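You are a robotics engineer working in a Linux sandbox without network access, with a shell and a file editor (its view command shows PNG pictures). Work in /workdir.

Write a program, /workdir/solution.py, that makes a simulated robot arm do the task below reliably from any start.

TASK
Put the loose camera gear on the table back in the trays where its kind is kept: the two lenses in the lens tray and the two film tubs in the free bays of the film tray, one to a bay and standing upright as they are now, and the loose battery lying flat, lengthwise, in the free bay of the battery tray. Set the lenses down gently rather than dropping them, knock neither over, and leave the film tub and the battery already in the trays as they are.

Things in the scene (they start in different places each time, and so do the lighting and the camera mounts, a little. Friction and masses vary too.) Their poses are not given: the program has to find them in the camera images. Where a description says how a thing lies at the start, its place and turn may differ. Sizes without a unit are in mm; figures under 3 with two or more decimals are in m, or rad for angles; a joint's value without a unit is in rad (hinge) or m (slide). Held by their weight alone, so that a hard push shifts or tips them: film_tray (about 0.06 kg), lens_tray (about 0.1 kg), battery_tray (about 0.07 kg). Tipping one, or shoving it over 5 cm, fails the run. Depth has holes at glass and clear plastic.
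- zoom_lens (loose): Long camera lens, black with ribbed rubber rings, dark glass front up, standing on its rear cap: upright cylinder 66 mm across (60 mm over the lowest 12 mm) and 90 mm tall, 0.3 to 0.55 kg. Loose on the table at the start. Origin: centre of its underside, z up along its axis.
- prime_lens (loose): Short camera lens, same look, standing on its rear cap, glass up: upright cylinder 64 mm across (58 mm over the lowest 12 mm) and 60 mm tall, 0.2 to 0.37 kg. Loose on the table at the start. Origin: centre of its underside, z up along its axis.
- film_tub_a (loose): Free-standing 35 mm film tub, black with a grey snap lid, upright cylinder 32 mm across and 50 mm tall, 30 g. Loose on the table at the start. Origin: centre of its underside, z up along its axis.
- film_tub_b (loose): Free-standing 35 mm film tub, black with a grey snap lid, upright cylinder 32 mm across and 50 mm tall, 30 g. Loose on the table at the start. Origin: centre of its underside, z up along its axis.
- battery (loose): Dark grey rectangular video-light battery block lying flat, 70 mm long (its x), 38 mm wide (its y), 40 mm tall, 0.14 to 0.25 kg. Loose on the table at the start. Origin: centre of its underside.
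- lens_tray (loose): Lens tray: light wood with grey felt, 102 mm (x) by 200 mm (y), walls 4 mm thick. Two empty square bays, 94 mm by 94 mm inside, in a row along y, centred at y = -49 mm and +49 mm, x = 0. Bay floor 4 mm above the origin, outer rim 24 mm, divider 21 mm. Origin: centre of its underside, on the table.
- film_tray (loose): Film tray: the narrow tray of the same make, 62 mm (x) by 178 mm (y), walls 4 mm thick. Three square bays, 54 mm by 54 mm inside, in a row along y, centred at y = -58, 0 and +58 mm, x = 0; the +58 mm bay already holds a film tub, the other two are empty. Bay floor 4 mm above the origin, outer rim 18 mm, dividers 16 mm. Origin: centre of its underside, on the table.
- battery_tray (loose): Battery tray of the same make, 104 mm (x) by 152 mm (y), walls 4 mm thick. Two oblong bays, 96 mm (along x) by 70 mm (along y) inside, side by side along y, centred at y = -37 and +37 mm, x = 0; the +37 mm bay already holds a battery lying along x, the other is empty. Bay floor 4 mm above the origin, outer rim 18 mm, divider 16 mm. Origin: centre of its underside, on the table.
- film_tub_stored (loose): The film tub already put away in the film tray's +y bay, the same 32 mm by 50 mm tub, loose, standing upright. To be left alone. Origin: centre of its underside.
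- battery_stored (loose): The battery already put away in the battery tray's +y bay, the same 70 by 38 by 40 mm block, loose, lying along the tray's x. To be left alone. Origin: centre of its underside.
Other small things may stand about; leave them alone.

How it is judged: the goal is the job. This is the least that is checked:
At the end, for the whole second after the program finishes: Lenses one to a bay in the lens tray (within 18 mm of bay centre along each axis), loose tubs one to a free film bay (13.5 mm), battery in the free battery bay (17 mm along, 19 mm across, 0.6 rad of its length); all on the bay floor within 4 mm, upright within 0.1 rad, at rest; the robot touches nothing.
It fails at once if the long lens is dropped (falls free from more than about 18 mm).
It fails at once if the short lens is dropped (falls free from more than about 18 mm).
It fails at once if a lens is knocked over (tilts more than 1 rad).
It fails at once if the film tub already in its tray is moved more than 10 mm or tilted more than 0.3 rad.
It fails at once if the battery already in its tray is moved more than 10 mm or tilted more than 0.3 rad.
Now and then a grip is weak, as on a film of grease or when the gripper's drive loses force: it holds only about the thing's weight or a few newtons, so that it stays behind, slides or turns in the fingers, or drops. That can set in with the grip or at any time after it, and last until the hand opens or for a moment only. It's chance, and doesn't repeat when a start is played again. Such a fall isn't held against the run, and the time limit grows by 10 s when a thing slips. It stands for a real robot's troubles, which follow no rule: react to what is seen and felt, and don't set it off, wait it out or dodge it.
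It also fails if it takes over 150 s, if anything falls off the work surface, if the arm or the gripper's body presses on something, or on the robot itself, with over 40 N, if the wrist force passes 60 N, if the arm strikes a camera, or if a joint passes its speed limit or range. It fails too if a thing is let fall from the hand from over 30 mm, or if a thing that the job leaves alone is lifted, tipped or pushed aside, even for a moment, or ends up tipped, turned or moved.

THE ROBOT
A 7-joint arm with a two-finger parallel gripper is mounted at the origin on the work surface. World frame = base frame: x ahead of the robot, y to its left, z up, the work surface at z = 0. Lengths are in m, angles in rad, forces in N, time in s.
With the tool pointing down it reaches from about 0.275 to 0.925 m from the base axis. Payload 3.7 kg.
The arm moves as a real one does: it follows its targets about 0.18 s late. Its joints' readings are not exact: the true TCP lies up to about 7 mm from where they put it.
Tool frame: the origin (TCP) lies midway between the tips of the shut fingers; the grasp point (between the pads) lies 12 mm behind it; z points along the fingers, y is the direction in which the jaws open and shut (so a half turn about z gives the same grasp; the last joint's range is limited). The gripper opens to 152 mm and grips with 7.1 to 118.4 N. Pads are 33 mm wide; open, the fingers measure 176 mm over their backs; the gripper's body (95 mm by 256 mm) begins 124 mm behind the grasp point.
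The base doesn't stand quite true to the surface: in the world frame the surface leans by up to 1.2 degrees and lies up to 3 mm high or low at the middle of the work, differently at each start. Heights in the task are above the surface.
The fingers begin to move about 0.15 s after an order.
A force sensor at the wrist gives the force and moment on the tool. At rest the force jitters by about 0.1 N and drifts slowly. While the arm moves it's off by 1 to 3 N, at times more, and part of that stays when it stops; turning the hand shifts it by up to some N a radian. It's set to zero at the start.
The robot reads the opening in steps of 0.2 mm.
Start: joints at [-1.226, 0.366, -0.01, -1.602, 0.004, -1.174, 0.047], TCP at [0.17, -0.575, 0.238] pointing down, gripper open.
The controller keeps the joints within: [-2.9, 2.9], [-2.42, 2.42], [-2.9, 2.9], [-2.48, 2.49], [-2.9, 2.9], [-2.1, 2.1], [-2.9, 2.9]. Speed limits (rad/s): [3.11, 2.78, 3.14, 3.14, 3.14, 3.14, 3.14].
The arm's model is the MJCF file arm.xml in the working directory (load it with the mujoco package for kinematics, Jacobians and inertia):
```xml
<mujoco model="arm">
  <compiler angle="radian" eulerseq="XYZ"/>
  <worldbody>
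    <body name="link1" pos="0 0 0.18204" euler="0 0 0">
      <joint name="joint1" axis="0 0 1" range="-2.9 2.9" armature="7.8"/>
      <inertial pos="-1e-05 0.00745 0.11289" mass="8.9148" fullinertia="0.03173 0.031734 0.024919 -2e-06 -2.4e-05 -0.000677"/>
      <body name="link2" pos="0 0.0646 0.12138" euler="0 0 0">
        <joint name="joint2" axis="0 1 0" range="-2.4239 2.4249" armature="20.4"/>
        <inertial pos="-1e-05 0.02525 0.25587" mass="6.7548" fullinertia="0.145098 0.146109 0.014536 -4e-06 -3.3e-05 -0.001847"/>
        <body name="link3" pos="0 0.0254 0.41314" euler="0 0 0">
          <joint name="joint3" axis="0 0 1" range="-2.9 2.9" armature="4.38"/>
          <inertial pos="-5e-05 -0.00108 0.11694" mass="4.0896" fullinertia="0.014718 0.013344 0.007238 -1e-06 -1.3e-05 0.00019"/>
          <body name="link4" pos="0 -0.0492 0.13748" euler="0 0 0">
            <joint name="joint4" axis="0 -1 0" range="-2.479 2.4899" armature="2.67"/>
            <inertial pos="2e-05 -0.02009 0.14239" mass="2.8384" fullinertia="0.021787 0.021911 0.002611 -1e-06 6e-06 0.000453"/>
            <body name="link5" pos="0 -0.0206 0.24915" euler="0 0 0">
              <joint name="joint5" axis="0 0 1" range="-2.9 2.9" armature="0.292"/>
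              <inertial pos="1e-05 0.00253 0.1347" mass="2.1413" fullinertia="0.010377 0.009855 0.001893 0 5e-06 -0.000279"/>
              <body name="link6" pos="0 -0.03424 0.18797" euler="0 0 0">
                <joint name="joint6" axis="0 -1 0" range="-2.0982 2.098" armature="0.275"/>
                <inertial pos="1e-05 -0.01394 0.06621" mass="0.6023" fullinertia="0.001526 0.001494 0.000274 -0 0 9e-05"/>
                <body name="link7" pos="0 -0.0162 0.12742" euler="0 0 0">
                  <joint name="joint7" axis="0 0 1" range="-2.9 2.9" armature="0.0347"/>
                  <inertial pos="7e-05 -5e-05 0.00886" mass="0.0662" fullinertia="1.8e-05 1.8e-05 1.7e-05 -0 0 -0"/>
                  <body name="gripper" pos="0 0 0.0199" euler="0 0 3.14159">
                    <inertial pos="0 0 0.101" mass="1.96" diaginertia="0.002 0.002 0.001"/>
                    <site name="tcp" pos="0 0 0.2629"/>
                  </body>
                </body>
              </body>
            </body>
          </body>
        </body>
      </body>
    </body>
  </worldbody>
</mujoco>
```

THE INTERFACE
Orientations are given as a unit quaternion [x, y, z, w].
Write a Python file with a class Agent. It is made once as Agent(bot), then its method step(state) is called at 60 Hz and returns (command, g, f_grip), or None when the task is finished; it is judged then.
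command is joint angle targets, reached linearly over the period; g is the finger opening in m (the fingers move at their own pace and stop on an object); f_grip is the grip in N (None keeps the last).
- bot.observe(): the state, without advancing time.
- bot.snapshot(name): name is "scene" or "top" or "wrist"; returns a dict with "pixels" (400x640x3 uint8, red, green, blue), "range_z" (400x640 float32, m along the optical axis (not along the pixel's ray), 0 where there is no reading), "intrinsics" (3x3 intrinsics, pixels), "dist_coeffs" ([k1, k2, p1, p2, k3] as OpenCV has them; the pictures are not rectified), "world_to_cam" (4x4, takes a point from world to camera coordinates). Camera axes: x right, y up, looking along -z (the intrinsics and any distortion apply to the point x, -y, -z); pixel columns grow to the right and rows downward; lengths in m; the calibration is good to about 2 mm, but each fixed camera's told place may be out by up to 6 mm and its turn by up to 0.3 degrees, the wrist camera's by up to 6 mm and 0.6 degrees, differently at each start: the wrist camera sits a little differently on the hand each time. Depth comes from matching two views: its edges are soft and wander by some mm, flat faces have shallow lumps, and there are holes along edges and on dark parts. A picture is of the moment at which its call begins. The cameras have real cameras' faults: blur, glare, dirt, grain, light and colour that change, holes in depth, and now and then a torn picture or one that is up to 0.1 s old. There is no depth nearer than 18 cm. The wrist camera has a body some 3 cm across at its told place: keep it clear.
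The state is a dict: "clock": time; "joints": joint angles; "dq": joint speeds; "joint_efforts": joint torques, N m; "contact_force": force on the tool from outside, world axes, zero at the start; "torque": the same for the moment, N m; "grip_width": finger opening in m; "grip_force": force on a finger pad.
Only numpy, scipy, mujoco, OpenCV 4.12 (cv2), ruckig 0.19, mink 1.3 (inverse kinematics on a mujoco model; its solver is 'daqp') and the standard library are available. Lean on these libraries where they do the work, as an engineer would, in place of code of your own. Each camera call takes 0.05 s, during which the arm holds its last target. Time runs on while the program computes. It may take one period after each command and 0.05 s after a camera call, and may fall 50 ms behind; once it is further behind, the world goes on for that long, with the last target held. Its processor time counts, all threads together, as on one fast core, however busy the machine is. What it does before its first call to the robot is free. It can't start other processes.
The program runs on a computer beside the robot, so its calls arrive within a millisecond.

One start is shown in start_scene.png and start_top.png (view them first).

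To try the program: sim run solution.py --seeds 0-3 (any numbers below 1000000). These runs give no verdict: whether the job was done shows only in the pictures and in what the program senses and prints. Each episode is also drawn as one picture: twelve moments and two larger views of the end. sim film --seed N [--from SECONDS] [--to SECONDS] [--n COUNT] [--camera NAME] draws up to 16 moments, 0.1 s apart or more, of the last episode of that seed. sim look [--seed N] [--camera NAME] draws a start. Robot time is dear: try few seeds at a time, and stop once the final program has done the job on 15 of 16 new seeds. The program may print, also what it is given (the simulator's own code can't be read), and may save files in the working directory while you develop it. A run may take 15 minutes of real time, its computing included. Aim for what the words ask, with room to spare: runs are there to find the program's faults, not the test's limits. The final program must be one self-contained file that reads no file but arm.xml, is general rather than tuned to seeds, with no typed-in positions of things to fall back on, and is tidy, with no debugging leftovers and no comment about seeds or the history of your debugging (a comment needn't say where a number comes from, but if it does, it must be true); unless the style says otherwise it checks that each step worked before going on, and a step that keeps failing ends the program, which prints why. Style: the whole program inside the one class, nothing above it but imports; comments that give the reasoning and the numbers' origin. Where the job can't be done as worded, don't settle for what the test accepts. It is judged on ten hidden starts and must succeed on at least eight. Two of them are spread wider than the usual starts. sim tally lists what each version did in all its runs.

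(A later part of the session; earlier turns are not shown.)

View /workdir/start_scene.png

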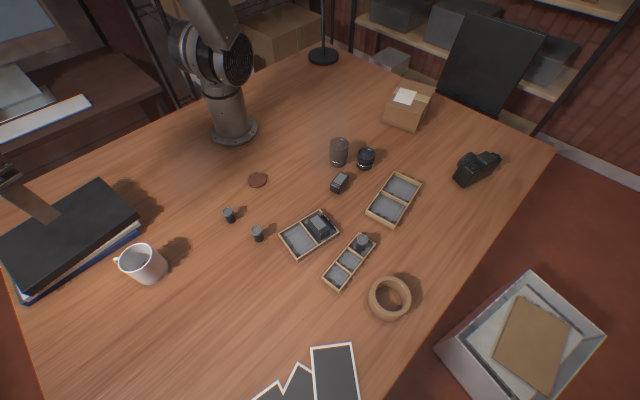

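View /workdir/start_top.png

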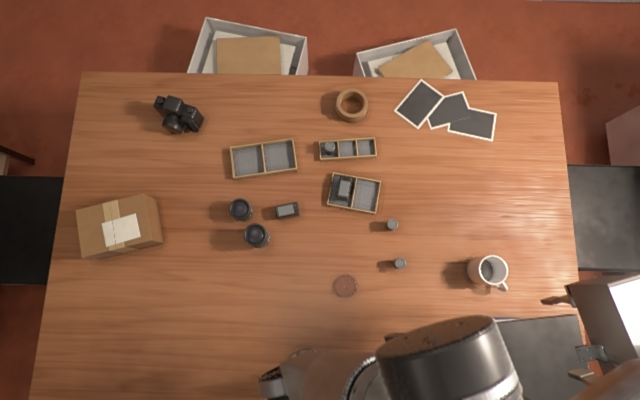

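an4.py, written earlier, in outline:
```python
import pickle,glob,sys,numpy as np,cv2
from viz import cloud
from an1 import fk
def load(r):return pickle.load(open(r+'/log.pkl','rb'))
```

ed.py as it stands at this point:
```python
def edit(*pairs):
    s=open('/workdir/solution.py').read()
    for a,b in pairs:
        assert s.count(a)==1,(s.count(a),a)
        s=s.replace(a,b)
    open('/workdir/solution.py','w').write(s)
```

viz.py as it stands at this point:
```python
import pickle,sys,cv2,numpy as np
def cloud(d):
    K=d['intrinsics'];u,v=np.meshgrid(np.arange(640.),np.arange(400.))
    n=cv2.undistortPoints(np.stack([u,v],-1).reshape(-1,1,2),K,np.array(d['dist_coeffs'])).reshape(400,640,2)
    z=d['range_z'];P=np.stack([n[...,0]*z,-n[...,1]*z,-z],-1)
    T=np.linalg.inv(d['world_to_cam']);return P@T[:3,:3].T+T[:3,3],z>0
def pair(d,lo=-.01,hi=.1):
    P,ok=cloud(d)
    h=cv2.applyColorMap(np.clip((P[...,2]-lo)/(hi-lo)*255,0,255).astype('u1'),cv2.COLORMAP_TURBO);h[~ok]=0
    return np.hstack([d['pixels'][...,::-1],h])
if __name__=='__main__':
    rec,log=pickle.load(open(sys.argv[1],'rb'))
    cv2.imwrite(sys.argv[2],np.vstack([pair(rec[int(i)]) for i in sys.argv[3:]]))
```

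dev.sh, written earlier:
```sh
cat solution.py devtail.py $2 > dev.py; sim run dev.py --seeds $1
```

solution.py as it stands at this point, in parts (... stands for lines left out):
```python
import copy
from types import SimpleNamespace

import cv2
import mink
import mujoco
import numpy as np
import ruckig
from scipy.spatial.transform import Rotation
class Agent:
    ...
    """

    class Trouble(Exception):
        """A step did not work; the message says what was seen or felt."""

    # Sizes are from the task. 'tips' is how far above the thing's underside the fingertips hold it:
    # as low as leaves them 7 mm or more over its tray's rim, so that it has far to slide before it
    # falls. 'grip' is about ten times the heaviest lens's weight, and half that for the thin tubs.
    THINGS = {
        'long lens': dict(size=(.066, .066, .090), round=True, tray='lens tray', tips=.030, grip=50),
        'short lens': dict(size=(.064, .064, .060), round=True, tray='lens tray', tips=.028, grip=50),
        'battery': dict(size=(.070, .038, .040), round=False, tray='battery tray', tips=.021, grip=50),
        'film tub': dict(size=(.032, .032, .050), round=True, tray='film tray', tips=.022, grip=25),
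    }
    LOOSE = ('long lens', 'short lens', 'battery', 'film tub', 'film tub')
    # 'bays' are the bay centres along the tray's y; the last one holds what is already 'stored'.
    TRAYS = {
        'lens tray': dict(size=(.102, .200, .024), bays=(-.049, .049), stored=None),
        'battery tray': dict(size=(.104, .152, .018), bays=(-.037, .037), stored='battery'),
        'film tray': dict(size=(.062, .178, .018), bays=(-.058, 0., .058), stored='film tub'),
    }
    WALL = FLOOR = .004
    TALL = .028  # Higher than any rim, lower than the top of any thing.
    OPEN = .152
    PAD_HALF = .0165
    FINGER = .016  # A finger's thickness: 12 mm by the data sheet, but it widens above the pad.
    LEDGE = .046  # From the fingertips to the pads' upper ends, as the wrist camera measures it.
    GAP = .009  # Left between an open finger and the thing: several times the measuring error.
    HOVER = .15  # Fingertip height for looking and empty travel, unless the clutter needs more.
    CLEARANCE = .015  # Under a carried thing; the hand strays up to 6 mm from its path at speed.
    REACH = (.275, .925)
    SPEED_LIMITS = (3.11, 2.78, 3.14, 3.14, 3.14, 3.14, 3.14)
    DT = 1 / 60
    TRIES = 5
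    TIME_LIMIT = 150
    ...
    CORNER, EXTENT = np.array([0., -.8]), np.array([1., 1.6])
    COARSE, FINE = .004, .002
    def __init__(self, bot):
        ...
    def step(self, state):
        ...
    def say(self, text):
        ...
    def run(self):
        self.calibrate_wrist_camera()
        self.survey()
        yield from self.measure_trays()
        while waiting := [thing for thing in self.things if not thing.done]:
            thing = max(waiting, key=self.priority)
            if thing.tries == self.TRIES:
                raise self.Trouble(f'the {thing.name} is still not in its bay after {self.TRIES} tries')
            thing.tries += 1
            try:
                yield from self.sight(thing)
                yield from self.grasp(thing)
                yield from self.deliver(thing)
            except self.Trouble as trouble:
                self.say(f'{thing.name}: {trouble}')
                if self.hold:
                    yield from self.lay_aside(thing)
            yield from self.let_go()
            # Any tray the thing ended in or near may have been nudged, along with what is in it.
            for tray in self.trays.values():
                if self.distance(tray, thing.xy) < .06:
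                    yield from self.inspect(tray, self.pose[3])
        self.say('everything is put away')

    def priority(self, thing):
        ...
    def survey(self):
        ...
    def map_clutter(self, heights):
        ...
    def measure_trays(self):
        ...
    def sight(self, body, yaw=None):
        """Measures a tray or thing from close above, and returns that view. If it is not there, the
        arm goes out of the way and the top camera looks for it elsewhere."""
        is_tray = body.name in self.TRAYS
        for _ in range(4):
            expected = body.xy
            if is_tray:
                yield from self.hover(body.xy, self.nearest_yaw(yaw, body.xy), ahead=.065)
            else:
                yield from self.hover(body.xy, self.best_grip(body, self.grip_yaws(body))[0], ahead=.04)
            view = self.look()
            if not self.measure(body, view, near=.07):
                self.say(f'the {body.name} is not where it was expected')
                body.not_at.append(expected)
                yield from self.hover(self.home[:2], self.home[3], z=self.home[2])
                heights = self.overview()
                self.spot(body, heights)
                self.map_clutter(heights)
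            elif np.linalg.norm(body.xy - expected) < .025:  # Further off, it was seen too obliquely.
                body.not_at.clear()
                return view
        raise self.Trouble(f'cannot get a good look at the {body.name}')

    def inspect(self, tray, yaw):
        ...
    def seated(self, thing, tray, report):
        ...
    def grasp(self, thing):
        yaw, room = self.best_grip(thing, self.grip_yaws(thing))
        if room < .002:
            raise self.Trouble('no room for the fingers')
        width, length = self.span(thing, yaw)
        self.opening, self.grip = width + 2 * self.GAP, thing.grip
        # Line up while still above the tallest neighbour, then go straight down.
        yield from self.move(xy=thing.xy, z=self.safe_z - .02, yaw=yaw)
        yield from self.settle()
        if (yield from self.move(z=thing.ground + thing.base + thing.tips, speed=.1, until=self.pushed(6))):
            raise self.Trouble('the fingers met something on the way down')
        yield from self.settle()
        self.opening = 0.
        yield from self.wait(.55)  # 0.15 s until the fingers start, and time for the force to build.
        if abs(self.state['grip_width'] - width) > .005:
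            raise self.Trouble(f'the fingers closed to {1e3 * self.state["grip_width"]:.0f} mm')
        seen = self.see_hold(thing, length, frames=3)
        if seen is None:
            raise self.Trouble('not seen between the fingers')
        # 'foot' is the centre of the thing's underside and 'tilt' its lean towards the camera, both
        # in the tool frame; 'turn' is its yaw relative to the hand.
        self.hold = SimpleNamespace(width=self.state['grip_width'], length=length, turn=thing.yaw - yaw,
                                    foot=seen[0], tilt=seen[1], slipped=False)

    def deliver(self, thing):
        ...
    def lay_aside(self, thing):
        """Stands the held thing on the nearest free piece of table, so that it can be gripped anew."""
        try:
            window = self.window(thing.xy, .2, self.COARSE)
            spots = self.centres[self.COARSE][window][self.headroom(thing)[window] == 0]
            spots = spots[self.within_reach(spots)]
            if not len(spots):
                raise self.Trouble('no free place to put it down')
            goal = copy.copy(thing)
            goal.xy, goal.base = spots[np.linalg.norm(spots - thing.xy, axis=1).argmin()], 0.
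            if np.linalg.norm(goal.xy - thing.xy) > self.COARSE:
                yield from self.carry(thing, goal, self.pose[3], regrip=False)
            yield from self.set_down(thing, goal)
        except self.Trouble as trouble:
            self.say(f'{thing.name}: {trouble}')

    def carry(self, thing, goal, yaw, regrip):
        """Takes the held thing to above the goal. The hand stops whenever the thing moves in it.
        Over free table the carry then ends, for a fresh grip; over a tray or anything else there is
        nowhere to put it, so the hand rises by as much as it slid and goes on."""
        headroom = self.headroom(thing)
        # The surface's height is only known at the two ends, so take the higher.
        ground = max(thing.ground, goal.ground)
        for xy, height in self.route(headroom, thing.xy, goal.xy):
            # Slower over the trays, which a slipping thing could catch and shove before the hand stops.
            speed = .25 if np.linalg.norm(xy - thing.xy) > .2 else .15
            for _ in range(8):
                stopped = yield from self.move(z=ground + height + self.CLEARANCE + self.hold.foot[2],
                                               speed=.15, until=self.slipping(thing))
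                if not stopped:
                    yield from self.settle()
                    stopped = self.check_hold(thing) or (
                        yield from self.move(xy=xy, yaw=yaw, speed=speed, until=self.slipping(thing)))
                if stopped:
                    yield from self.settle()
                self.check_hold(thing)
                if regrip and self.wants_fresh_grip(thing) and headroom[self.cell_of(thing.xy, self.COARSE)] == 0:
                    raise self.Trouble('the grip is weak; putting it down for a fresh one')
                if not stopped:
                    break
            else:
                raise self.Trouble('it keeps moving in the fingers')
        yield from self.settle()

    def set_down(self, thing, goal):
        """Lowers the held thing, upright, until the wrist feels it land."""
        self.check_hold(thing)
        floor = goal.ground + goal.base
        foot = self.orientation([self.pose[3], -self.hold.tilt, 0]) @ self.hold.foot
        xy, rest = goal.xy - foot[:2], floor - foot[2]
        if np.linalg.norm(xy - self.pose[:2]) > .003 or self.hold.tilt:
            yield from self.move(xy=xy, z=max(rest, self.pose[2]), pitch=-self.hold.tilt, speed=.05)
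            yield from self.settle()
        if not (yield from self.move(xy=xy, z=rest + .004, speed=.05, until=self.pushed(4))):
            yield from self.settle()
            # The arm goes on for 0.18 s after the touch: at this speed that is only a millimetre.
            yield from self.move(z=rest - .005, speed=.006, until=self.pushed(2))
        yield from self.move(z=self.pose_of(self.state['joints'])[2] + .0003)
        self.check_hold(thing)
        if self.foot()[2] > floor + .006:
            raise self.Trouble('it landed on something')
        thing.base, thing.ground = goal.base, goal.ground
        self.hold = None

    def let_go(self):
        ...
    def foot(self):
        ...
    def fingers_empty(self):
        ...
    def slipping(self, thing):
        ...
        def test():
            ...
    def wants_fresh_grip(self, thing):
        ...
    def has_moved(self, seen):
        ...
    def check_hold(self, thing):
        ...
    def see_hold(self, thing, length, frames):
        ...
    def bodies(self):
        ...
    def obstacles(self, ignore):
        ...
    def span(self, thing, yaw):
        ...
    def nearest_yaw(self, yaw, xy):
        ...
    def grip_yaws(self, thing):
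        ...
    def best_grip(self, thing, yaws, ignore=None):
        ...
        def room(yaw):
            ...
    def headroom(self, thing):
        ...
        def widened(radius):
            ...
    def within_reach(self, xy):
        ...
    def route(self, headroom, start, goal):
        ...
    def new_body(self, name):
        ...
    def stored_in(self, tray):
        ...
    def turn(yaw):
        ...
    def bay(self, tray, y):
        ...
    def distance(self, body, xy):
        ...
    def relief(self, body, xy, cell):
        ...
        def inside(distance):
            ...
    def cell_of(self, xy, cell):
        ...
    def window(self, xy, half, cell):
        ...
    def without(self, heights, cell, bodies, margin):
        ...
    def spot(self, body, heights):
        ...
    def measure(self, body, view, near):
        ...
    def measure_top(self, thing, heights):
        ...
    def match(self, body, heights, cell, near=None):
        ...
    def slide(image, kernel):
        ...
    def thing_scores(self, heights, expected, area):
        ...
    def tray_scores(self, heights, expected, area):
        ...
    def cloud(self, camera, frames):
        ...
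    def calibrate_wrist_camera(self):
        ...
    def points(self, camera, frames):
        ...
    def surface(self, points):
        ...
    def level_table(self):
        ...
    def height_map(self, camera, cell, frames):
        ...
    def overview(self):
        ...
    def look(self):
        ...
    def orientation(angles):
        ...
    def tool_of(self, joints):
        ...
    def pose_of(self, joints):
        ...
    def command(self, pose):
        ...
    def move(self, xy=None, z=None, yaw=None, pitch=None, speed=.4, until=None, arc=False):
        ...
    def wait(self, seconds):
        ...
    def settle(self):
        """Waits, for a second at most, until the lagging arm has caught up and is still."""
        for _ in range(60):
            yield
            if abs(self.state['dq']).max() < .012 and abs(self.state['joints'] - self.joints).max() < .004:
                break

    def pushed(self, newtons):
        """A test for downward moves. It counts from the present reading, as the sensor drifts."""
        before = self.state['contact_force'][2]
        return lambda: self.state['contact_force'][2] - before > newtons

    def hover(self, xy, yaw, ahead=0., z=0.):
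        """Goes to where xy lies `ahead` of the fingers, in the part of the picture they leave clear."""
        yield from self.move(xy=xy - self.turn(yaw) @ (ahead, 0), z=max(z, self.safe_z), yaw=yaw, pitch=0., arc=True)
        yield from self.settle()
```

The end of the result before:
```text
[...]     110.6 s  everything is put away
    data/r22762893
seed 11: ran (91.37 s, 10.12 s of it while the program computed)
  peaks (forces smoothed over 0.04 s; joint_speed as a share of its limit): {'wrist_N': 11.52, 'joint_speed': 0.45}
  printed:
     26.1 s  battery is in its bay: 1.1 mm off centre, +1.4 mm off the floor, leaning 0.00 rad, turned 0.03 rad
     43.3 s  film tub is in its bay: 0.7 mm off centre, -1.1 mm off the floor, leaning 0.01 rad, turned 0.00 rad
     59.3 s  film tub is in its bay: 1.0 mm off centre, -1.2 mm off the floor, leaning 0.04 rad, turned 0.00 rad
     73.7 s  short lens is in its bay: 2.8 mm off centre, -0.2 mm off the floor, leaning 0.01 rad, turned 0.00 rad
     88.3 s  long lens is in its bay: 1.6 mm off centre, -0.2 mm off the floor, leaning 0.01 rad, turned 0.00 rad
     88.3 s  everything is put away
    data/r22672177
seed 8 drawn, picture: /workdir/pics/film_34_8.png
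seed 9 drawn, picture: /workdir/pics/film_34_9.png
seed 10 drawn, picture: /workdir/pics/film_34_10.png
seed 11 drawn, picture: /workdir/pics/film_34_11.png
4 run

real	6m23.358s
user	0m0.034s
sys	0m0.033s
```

```bash
cd /workdir; python -c "
from an4 import *
plot(['data/r22713490','data/r22762893'],out='a.png');plot(['data/r22762893'],88,111,out='b.png')
cv2.imwrite('a.png',np.vstack([cv2.imread('a.png'),cv2.imread('b.png')]))"; sim film --seed 10 --from 90.5 --to 96 --n 12 --camera wrist
```

View /workdir/a.png

View /workdir/pics/film_34_10.png

```text
picture: /workdir/pics/part_0_10.png
```

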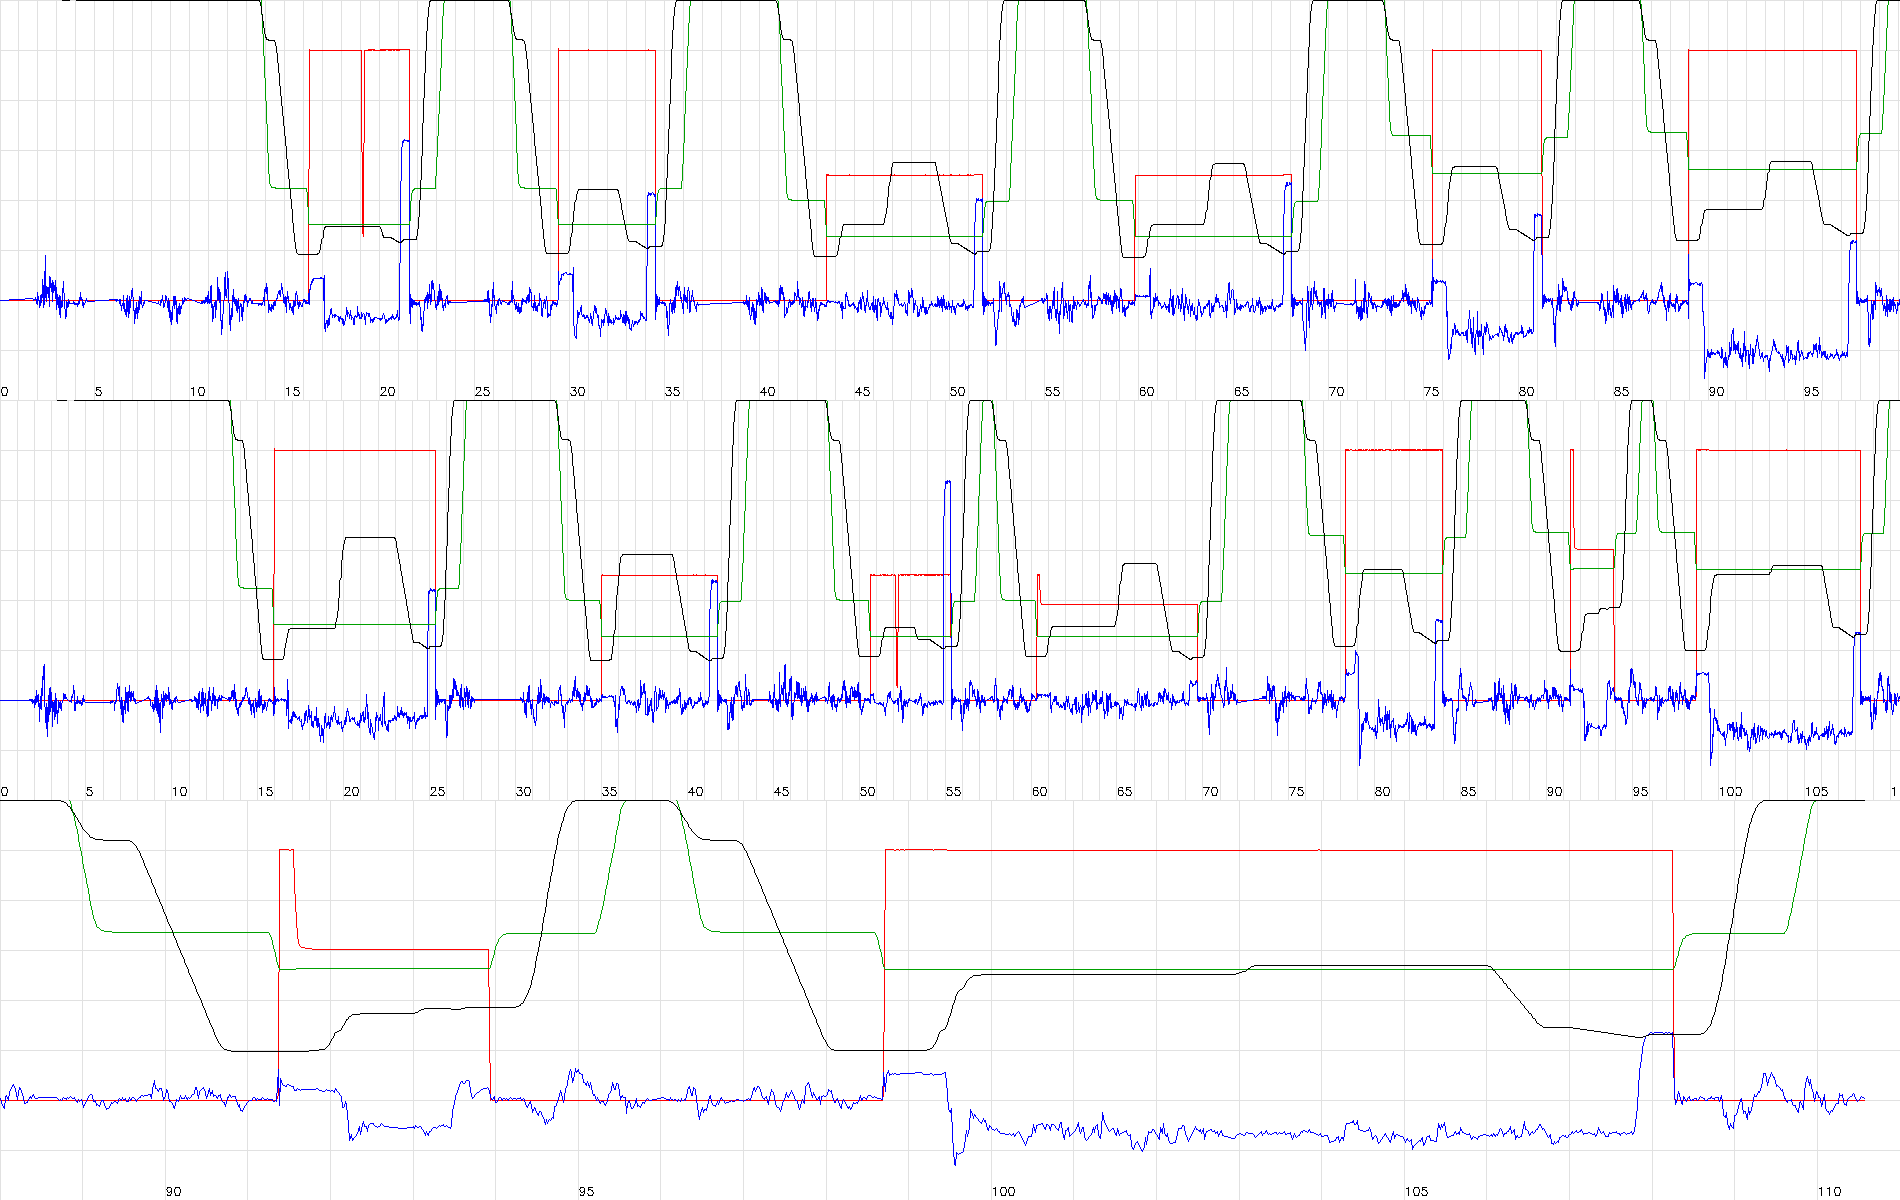

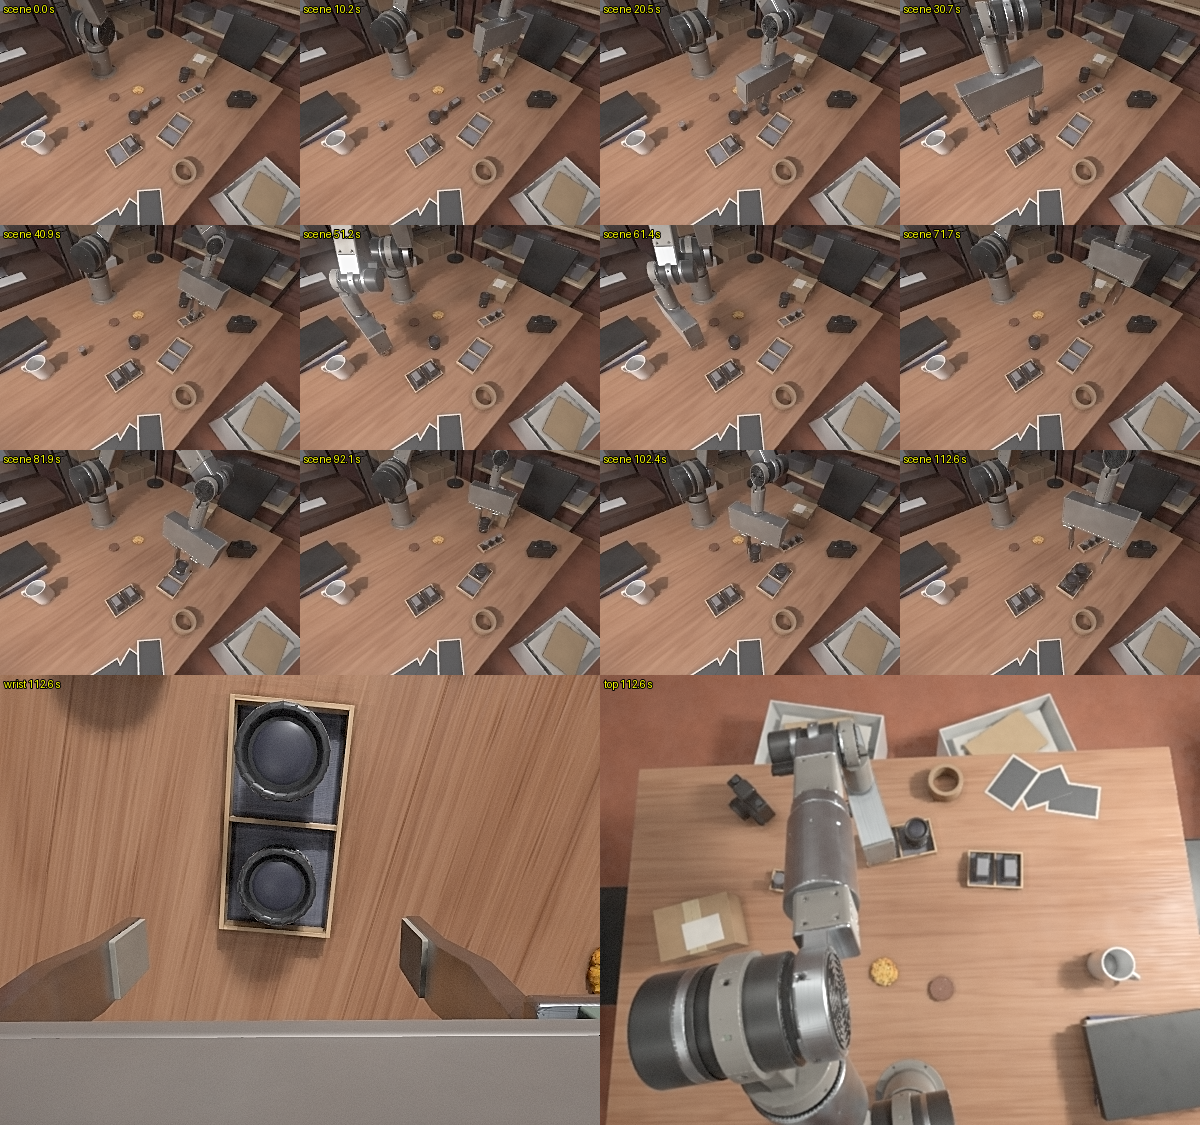

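```bash
cd /workdir; python - <<'E'
from ed import edit
s=open('solution.py').read()
a=s.index("        if np.linalg.norm(xy - self.pose[:2]) > .003 or self.hold.tilt:");b=s.index("        self.check_hold(thing)\n        if self.foot()[2]")
c=s.index("    def pushed(self");d=s.index("    def hover(self")
edit((s[a:b],'''        if np.linalg.norm(xy - self.pose[:2]) > .003 or self.hold.tilt:
            yield from self.move(xy=xy, z=max(rest, self.pose[2]), pitch=-self.hold.tilt, speed=.05)
            yield from self.settle()
        # Through the arm's lag a touch builds up about 2 N for each mm/s. The first speed stays within
        # the wrist's limit even if the thing slides and lands early; the second is for the landing.
        if not (yield from self.descend(rest + .003, speed=.022, newtons=3)):
            yield from self.descend(rest - .005, speed=.005, newtons=1.5)
'''),
(s[c:d],'''    def descend(self, z, speed, newtons):
        """Goes down to z or until something pushes back, and returns whether it did. The force counts
        from the present reading, as the sensor drifts."""
        before = self.state['contact_force'][2]
        for _ in itertools.chain(self.move(z=min(z, self.pose[2]), speed=speed), self.settle()):
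            yield
            if self.state['contact_force'][2] - before > newtons:
                # The target has run ahead of the arm: take it back at once to where the arm is.
                touch = self.pose.copy()
                touch[2] = self.pose_of(self.state['joints'])[2] + .0003
                for _ in range(6):
                    self.command(touch)
                    yield
                return True
        return False

'''),
("import copy\n","import copy\nimport itertools\n"),
("""        if (yield from self.move(z=thing.ground + thing.base + thing.tips, speed=.1, until=self.pushed(6))):
            raise self.Trouble('the fingers met something on the way down')
        yield from self.settle()
""","""        # A thing in a tray may have walls or neighbours closer than the map has them.
        speed = .1 if thing.base < .003 else .05
        if (yield from self.descend(thing.ground + thing.base + thing.tips, speed, newtons=5)):
            raise self.Trouble('the fingers met something on the way down')
"""),
("tips=.030, grip=50","tips=.030, grip=40"),("tips=.028, grip=50","tips=.028, grip=35"),("tips=.021, grip=50","tips=.021, grip=30"),("tips=.022, grip=25","tips=.022, grip=20"),
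("'grip' is about ten times the heaviest lens's weight, and half that for the thin tubs.","'grip' is over seven times the most it may weigh."),
("""            goal.xy, goal.base = spots[np.linalg.norm(spots - thing.xy, axis=1).argmin()], 0.
""","""            goal.xy, goal.base = spots[np.linalg.norm(spots - thing.xy, axis=1).argmin()], 0.
            goal.ground = self.look().plane @ (*goal.xy, 1)
"""),
("""                stopped = yield from self.move(z=ground + height + self.CLEARANCE + self.hold.foot[2],
                                               speed=.15, until=self.slipping(thing))
""","""                hang = self.hold.foot[2] + self.hold.length / 2 * abs(np.sin(self.hold.tilt))
                stopped = yield from self.move(z=ground + height + self.CLEARANCE + hang, pitch=0.,
                                               speed=.15, until=self.slipping(thing))
"""),
("""            try:
                yield from self.sight(thing)
                yield from self.grasp""","""            yield from self.sight(thing)
            try:
                yield from self.grasp"""),
("raise self.Trouble(f'cannot get a good look at the {body.name}')","raise self.Trouble(f'cannot find the {body.name} standing upright')"),
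("""            if not self.measure(body, view, near=.07):
                self.say(f'the {body.name} is not where it was expected')
""","""            if not self.measure(body, view, near=.07):
                self.say(f'the {body.name} is not where it was expected')
                if len(body.not_at) == 2:
                    break
"""),
("        for _ in range(4):\n            expected","        for _ in range(5):\n            expected"),
)
E
cat > inj.py <<'E'

_Dev = Agent
class Agent(_Dev):
    """test harness: opens the fingers a little, once per thing, at a chosen phase"""
    def __init__(s,bot):
        super().__init__(bot); s.hit=set(); s.until=-1; s.cur=None; s.prev=None
    def grasp(s,thing):
        s.cur=thing; yield from super().grasp(thing); s.start=thing.xy.copy()
    def step(s,st):
        r=super().step(st)
        if r is None: return r
        if s.hold and s.opening==0 and id(s.cur) not in s.hit and hasattr(s,'start'):
            f=s.foot(); tray=s.trays[s.cur.tray]; d=s.distance(tray,f[:2]); h=f[2]-s.cur.ground
            n=sum(t.done and t.name=='film tub' and not t.stored for t in s.things)
            go=np.linalg.norm(f[:2]-s.start)>.05 and h<.017 if 'lens' in s.cur.name else (d<.035 if s.cur.name=='battery' or n==0 else d<-.02)
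            if go:
                s.hit.add(id(s.cur)); s.until=st['clock']+(1.5 if 'lens' in s.cur.name else .3); s.w=s.hold.width; s.say(f'INJECT {s.cur.name} h={h:.3f} d={d:.3f}')
        if st['clock']<s.until and r[1]==0: return r[0],s.w+.0015,r[2]
        return r
E
time sh dev.sh 12-14 inj.py
```

```text
seed 12: ran (84.76 s, 8.82 s of it while the program computed)
  peaks (forces smoothed over 0.04 s; joint_speed as a share of its limit): {'wrist_N': 23.57, 'joint_speed': 0.47}
  printed:
     22.0 s  INJECT battery h=0.036 d=0.029
     22.7 s  battery: it slipped out of the fingers
     25.2 s  battery is badly seated: 25.4 mm off centre, +10.6 mm off the floor, leaning 0.26 rad, turned 0.03 rad
     36.4 s  battery: it landed on something
     40.7 s  battery: it landed on something
     56.2 s  battery is in its bay: 0.9 mm off centre, +1.5 mm off the floor, leaning 0.00 rad, turned 0.00 rad
     65.1 s  INJECT film tub h=0.050 d=0.035
     66.1 s  film tub: it slipped out of the fingers
     69.5 s  the film tub is not where it was expected
     76.5 s  the film tub is not where it was expected
     83.2 s  the film tub is not where it was expected
     83.2 s  giving up: cannot find the film tub standing upright
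    data/r23196408
seed 13: ran (56.73 s, 5.33 s of it while the program computed)
  peaks (forces smoothed over 0.04 s; joint_speed as a share of its limit): {'wrist_N': 3.45, 'joint_speed': 0.43}
  printed:
     21.0 s  INJECT battery h=0.037 d=0.031
     21.8 s  battery: it slipped out of the fingers
     36.1 s  INJECT film tub h=0.049 d=0.032
     37.0 s  film tub: it slipped out of the fingers
     40.4 s  the film tub is not where it was expected
     47.6 s  the film tub is not where it was expected
     55.0 s  the film tub is not where it was expected
     55.0 s  giving up: cannot find the film tub standing upright
    data/r23088216
seed 14: ran (53.63 s, 5.11 s of it while the program computed)
  peaks (forces smoothed over 0.04 s; joint_speed as a share of its limit): {'wrist_N': 3.78, 'joint_speed': 0.44}
  printed:
     18.7 s  INJECT battery h=0.040 d=0.029
     19.9 s  battery: it slipped out of the fingers
     33.9 s  INJECT film tub h=0.047 d=0.032
     34.7 s  film tub: it slipped out of the fingers
     38.5 s  the film tub is not where it was expected
     45.4 s  the film tub is not where it was expected
     51.9 s  the film tub is not where it was expected
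     51.9 s  giving up: cannot find the film tub standing upright
    data/r23078088
seed 12 drawn, picture: /workdir/pics/film_37_12.png
seed 13 drawn, picture: /workdir/pics/film_37_13.png
seed 14 drawn, picture: /workdir/pics/film_37_14.png
3 run

real	5m59.021s
user	0m0.078s
sys	0m0.007s
```

View /workdir/pics/film_37_13.png

```bash
cd /workdir; sim film --seed 12 --from 21.8 --to 42 --n 16 --camera wrist; sim film --seed 14 --from 33.6 --to 38 --n 12 --camera wrist; python - <<'E'
from an4 import *
from viz import pair
I=[]
for r in ('data/r23196408','data/r23088216','data/r23078088'):
    L=load(r)
    n=[n for t,x,n in L['said'] if 'not where' in x][0]
    I.append(pair(pickle.load(open(f'{r}/{n-1}.pkl','rb'))[1]))
cv2.imwrite('a.png',np.vstack(I))
E
```

View /workdir/a.png

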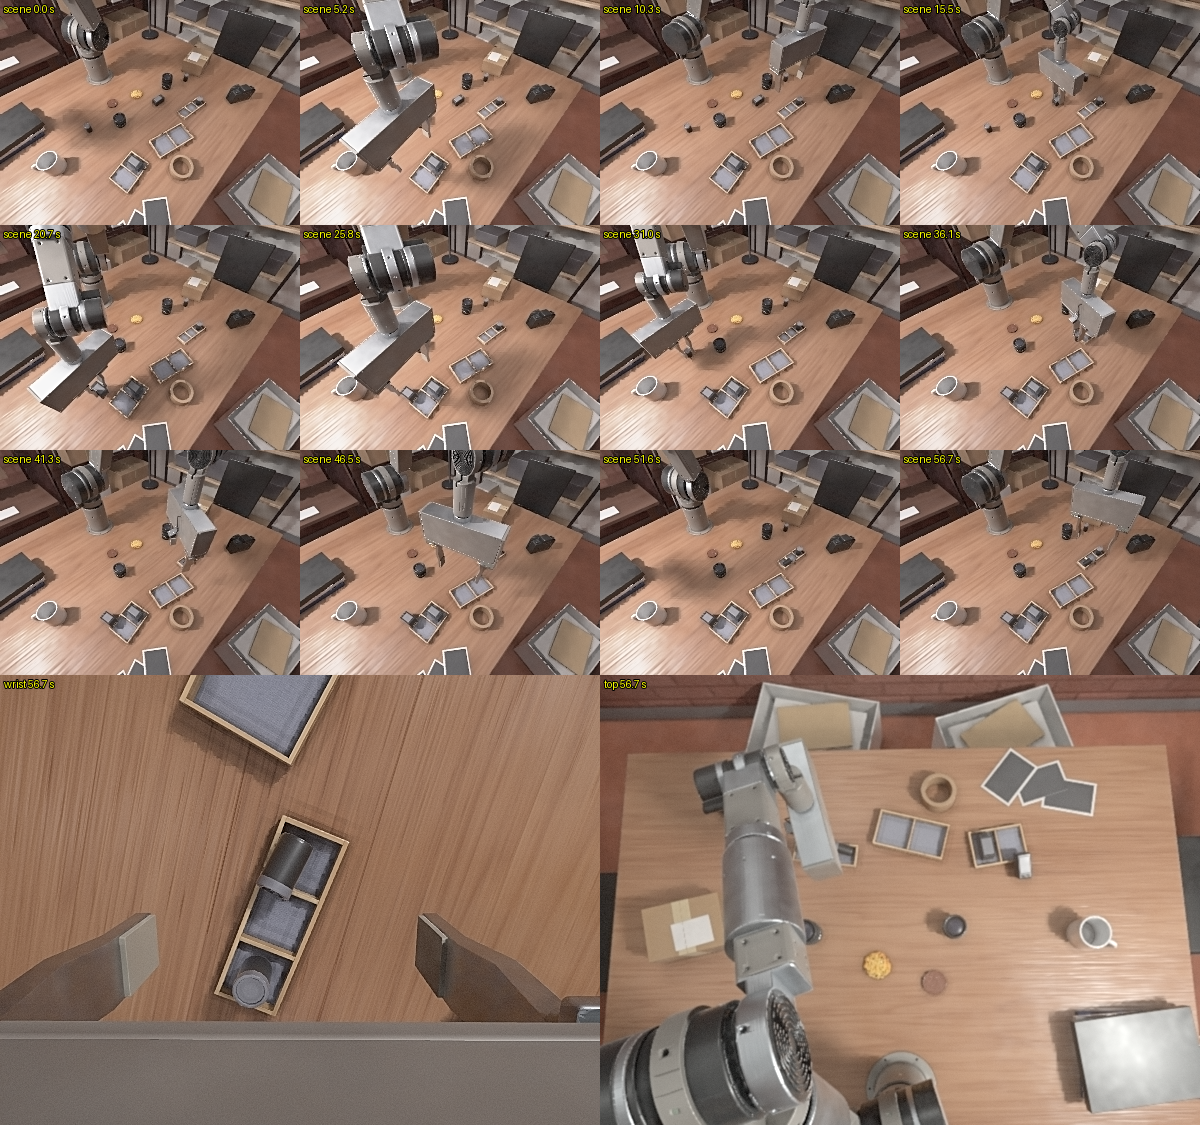

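```text
picture: /workdir/pics/part_1_12.png
picture: /workdir/pics/part_2_14.png
```

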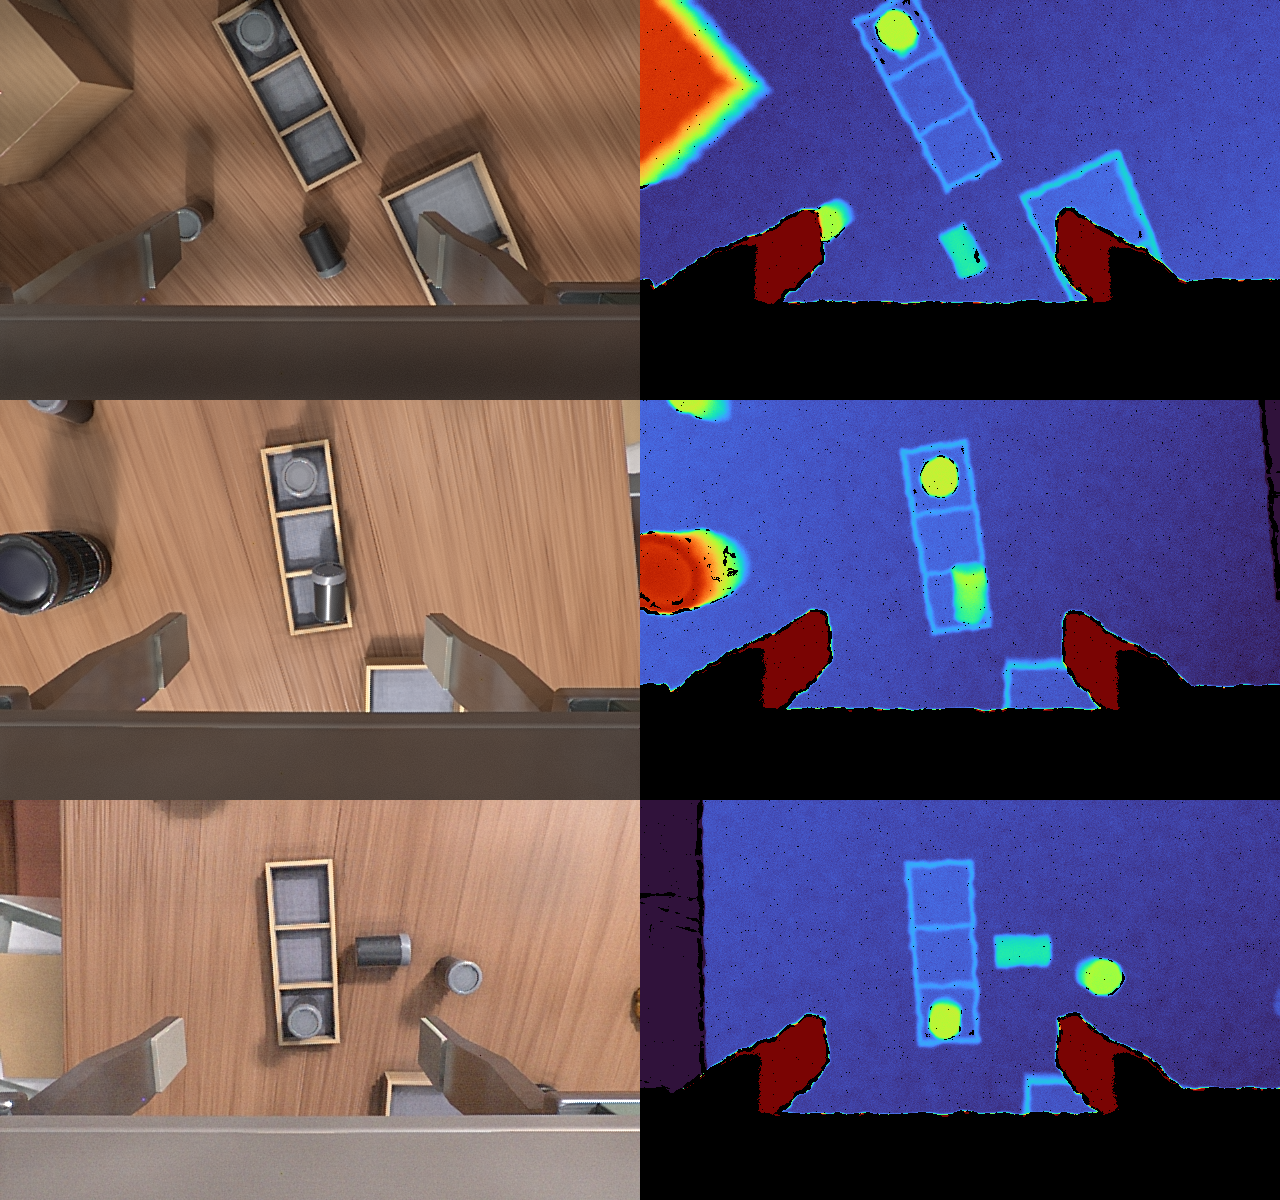

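View /workdir/pics/part_1_12.png

```bash
cd /workdir; cat > off5.py <<'E'
import pickle,sys,numpy as np
from types import SimpleNamespace as N
from solution import Agent
np.set_printoptions(precision=3,suppress=True,linewidth=200)
class Bot:
    def observe(s):return s.st
    def snapshot(s,n):return s.q.pop(0)
r='data/r23196408';L=pickle.load(open(r+'/log.pkl','rb'));get=lambda i:pickle.load(open(f'{r}/{i}.pkl','rb'))
b=Bot();b.st=get(0)[2];b.q=[get(i)[1] for i in range(3)];a=Agent(b);a.calibrate_wrist_camera();a.table=L['table'];th=a.new_body('battery')
for i in range(L['said'][2][2],L['said'][4][2]):
    _,d,st=get(i);b.q=[d];print(round(st['clock'],1),a.pose_of(st['joints']),st['grip_width'],st['contact_force'],a.see_hold(th,.07,1))
for st,p,g in L['log']:
    if 34<st['clock']<41 and int(st['clock']*60)%12==0:print(round(st['clock'],1),p,st['contact_force'])
E
python off5.py
```

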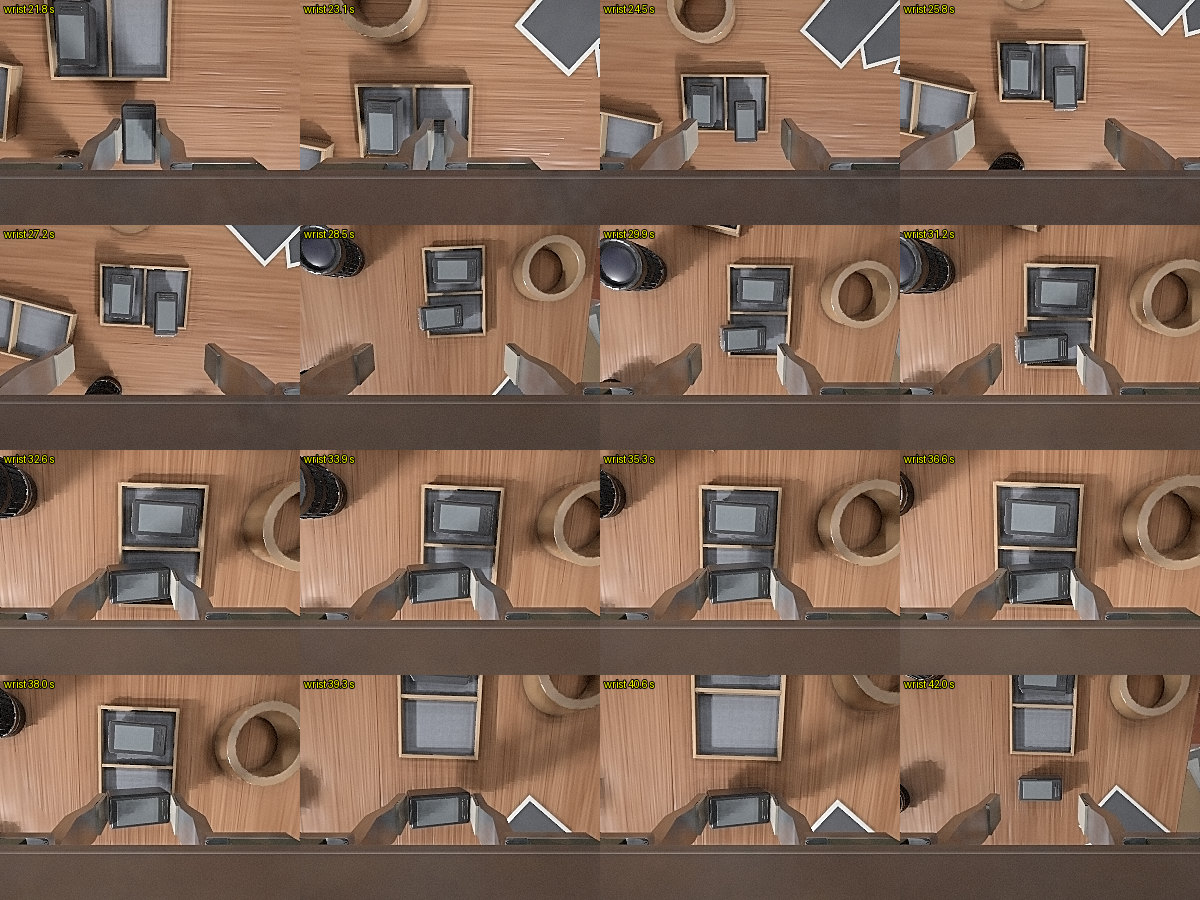

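```text
29.0 [ 0.676 -0.194  0.15   1.571  0.002 -0.   ] 0.15203 [-0.068  0.128  0.618] None
29.1 [ 0.676 -0.195  0.15   1.571  0.002  0.   ] 0.15203 [-0.026  0.424  0.163] None
29.1 [ 0.676 -0.194  0.15   1.57   0.001 -0.   ] 0.15203 [0.076 0.509 0.571] None
33.0 [ 0.674 -0.153  0.037  1.606 -0.001 -0.001] 0.07291 [ 0.173 -0.065 -0.897] (array([-0.016,  0.   ,  0.021]), 0.0)
33.0 [ 0.674 -0.153  0.037  1.606 -0.001 -0.001] 0.07291 [ 0.222  0.147 -0.942] (array([-0.016,  0.   ,  0.021]), 0.0)
33.0 [ 0.674 -0.153  0.037  1.606 -0.001 -0.001] 0.07291 [ 0.093 -0.226 -0.996] (array([-0.016,  0.   ,  0.021]), 0.0)
33.1 [ 0.674 -0.153  0.037  1.606 -0.001 -0.001] 0.07291 [ 0.041  0.006 -0.837] (array([-0.016,  0.   ,  0.021]), 0.0)
33.4 [ 0.674 -0.153  0.037  1.606 -0.001 -0.001] 0.07291 [ 0.17  -0.049 -0.865] (array([-0.016,  0.   ,  0.021]), 0.0)
33.6 [ 0.667 -0.152  0.04   1.606 -0.004  0.014] 0.07291 [-1.764  0.068 -4.625] (array([-0.016,  0.   ,  0.021]), 0.0)
33.8 [ 0.672 -0.153  0.056  1.606 -0.002  0.004] 0.07291 [ 0.596 -0.678 -0.834] (array([-0.016,  0.   ,  0.021]), 0.0)
34.0 [ 0.673 -0.154  0.06   1.605 -0.     0.001] 0.07291 [-0.061  0.1   -1.893] (array([-0.016,  0.   ,  0.021]), 0.0)
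34.2 [ 0.674 -0.154  0.061  1.605 -0.     0.   ] 0.07291 [-0.185  0.256 -2.595] (array([-0.016,  0.   ,  0.021]), 0.0)
34.4 [ 0.684 -0.155  0.068  1.601  0.002 -0.008] 0.07291 [-0.665 -0.161  0.155] (array([-0.016,  0.   ,  0.021]), 0.0)
34.6 [ 0.697 -0.153  0.063  1.598  0.001 -0.004] 0.07291 [ 0.717  0.008 -1.99 ] (array([-0.016,  0.   ,  0.021]), 0.0)
34.7 [ 0.7   -0.153  0.061  1.597  0.    -0.001] 0.07291 [ 0.728 -0.22  -2.311] (array([-0.016,  0.   ,  0.021]), 0.0)
34.9 [ 0.701 -0.152  0.061  1.596 -0.    -0.   ] 0.07291 [ 0.065  0.046 -1.804] (array([-0.016,  0.   ,  0.021]), 0.0)
36.4 [ 0.702 -0.153  0.036  1.597  0.001  0.   ] 0.07291 [-4.448  1.837 23.388] (array([-0.016,  0.   ,  0.021]), 0.0)
36.5 [ 0.702 -0.153  0.036  1.597  0.001  0.   ] 0.07291 [-4.527  1.999 23.178] (array([-0.016,  0.   ,  0.021]), 0.0)
36.5 [ 0.702 -0.153  0.036  1.597  0.001  0.   ] 0.07291 [-4.439  1.995 23.431] (array([-0.016,  0.   ,  0.021]), 0.0)
36.6 [ 0.702 -0.153  0.036  1.597  0.001  0.001] 0.07291 [-4.372  2.043 23.485] (array([-0.016,  0.   ,  0.021]), 0.0)
36.6 [ 0.702 -0.153  0.036  1.597  0.001  0.   ] 0.07291 [-4.504  2.036 23.33 ] (array([-0.016,  0.   ,  0.021]), 0.0)
36.9 [ 0.702 -0.153  0.036  1.597  0.001  0.   ] 0.07291 [-4.505  1.978 23.26 ] (array([-0.016,  0.   ,  0.021]), 0.0)
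37.1 [ 0.699 -0.152  0.037  1.597 -0.     0.007] 0.07291 [ 0.156  0.583 -2.248] (array([-0.016,  0.   ,  0.021]), 0.0)
37.3 [ 0.697 -0.152  0.051  1.597 -0.001  0.009] 0.07291 [ 0.748 -0.536 -1.155] (array([-0.016,  0.   ,  0.021]), 0.0)
37.6 [ 0.701 -0.153  0.061  1.597  0.001  0.001] 0.07291 [-0.291 -0.006 -1.891] (array([-0.016,  0.   ,  0.021]), 0.0)
37.8 [ 0.701 -0.153  0.062  1.597  0.001  0.001] 0.07291 [-0.272  0.043 -2.163] (array([-0.016,  0.   ,  0.021]), 0.0)
38.0 [ 0.703 -0.156  0.064  1.604  0.001 -0.002] 0.07291 [-0.641  2.226 -2.876] (array([-0.016,  0.   ,  0.021]), 0.0)
38.2 [ 0.705 -0.18   0.069  1.601  0.003 -0.008] 0.07291 [ 0.322  0.561 -1.613] (array([-0.016,  0.   ,  0.021]), 0.0)
38.4 [ 0.702 -0.205  0.065  1.598  0.002 -0.003] 0.07291 [-0.368  0.697 -1.778] (array([-0.016,  0.   ,  0.021]), 0.0)
38.6 [ 0.702 -0.23   0.063  1.597  0.002  0.   ] 0.07291 [-0.418  0.358 -1.299] (array([-0.016,  0.   ,  0.021]), 0.0)
38.8 [ 0.702 -0.244  0.062  1.595  0.001  0.   ] 0.07291 [-0.114 -0.7   -2.49 ] (array([-0.016,  0.   ,  0.021]), 0.0)
38.9 [ 0.702 -0.245  0.062  1.595  0.     0.   ] 0.07291 [-0.561 -0.752 -1.748] (array([-0.016,  0.   ,  0.021]), 0.0)
39.0 [ 0.702 -0.246  0.062  1.596  0.     0.   ] 0.07291 [-0.051 -0.321 -1.697] (array([-0.016,  0.   ,  0.021]), 0.0)
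40.7 [ 0.702 -0.246  0.033  1.597 -0.     0.   ] 0.07291 [-4.121  1.918 22.093] (array([-0.017,  0.   ,  0.021]), 0.0)
34.8 [ 0.702 -0.152  0.061  1.597  0.    -0.   ] [ 0.743 -0.417 -1.97 ]
35.0 [ 0.702 -0.152  0.06   1.597  0.    -0.   ] [-0.055  0.018 -1.908]
35.2 [ 0.702 -0.152  0.056  1.597  0.    -0.   ] [ 0.197 -0.083 -1.866]
35.4 [ 0.702 -0.152  0.051  1.597  0.    -0.   ] [-0.074 -0.058 -2.184]
35.6 [ 0.702 -0.152  0.047  1.597  0.    -0.   ] [ 1.634  0.445 -1.289]
35.8 [ 0.702 -0.152  0.043  1.597  0.    -0.   ] [-0.09  -0.451 -2.052]
36.0 [ 0.702 -0.152  0.038  1.597  0.    -0.   ] [-0.367  0.499 -1.959]
36.2 [ 0.702 -0.152  0.034  1.597  0.    -0.   ] [ 0.199  0.546 -1.218]
36.6 [ 0.702 -0.152  0.037  1.597  0.    -0.   ] [-4.502  1.978 23.219]
36.8 [ 0.702 -0.152  0.043  1.597  0.    -0.   ] [-4.344  2.028 23.266]
37.0 [ 0.702 -0.152  0.057  1.597  0.    -0.   ] [ 4.049  0.374 13.4  ]
37.2 [ 0.702 -0.152  0.062  1.597  0.    -0.   ] [-0.51   0.202 -3.171]
37.4 [ 0.702 -0.152  0.062  1.597 -0.     0.   ] [ 0.548 -0.039 -0.946]
37.6 [ 0.702 -0.152  0.062  1.597 -0.     0.   ] [-0.206  0.143 -2.058]
37.8 [ 0.702 -0.158  0.062  1.597 -0.     0.   ] [-0.255 -0.204 -2.122]
38.0 [ 0.702 -0.179  0.062  1.597 -0.     0.   ] [-0.368  1.271 -2.804]
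39.2 [ 0.702 -0.246  0.059  1.597 -0.    -0.   ] [ 0.048  0.115 -1.681]
39.4 [ 0.702 -0.246  0.055  1.597 -0.    -0.   ] [-0.348  0.158 -2.301]
39.6 [ 0.702 -0.246  0.051  1.597 -0.    -0.   ] [ 0.218  0.211 -1.994]
39.8 [ 0.702 -0.246  0.046  1.597 -0.    -0.   ] [ 0.168 -0.159 -1.379]
40.0 [ 0.702 -0.246  0.042  1.597 -0.    -0.   ] [-0.109  0.039 -2.214]
40.2 [ 0.702 -0.246  0.037  1.597 -0.    -0.   ] [-0.421  0.067 -1.287]
40.4 [ 0.702 -0.246  0.033  1.597 -0.    -0.   ] [-0.232 -0.056 -2.463]
40.6 [ 0.702 -0.246  0.033  1.597 -0.    -0.   ] [-3.071  1.302 12.891]
40.8 [ 0.702 -0.246  0.033  1.597 -0.    -0.   ] [-3.94   1.985 21.974]
```

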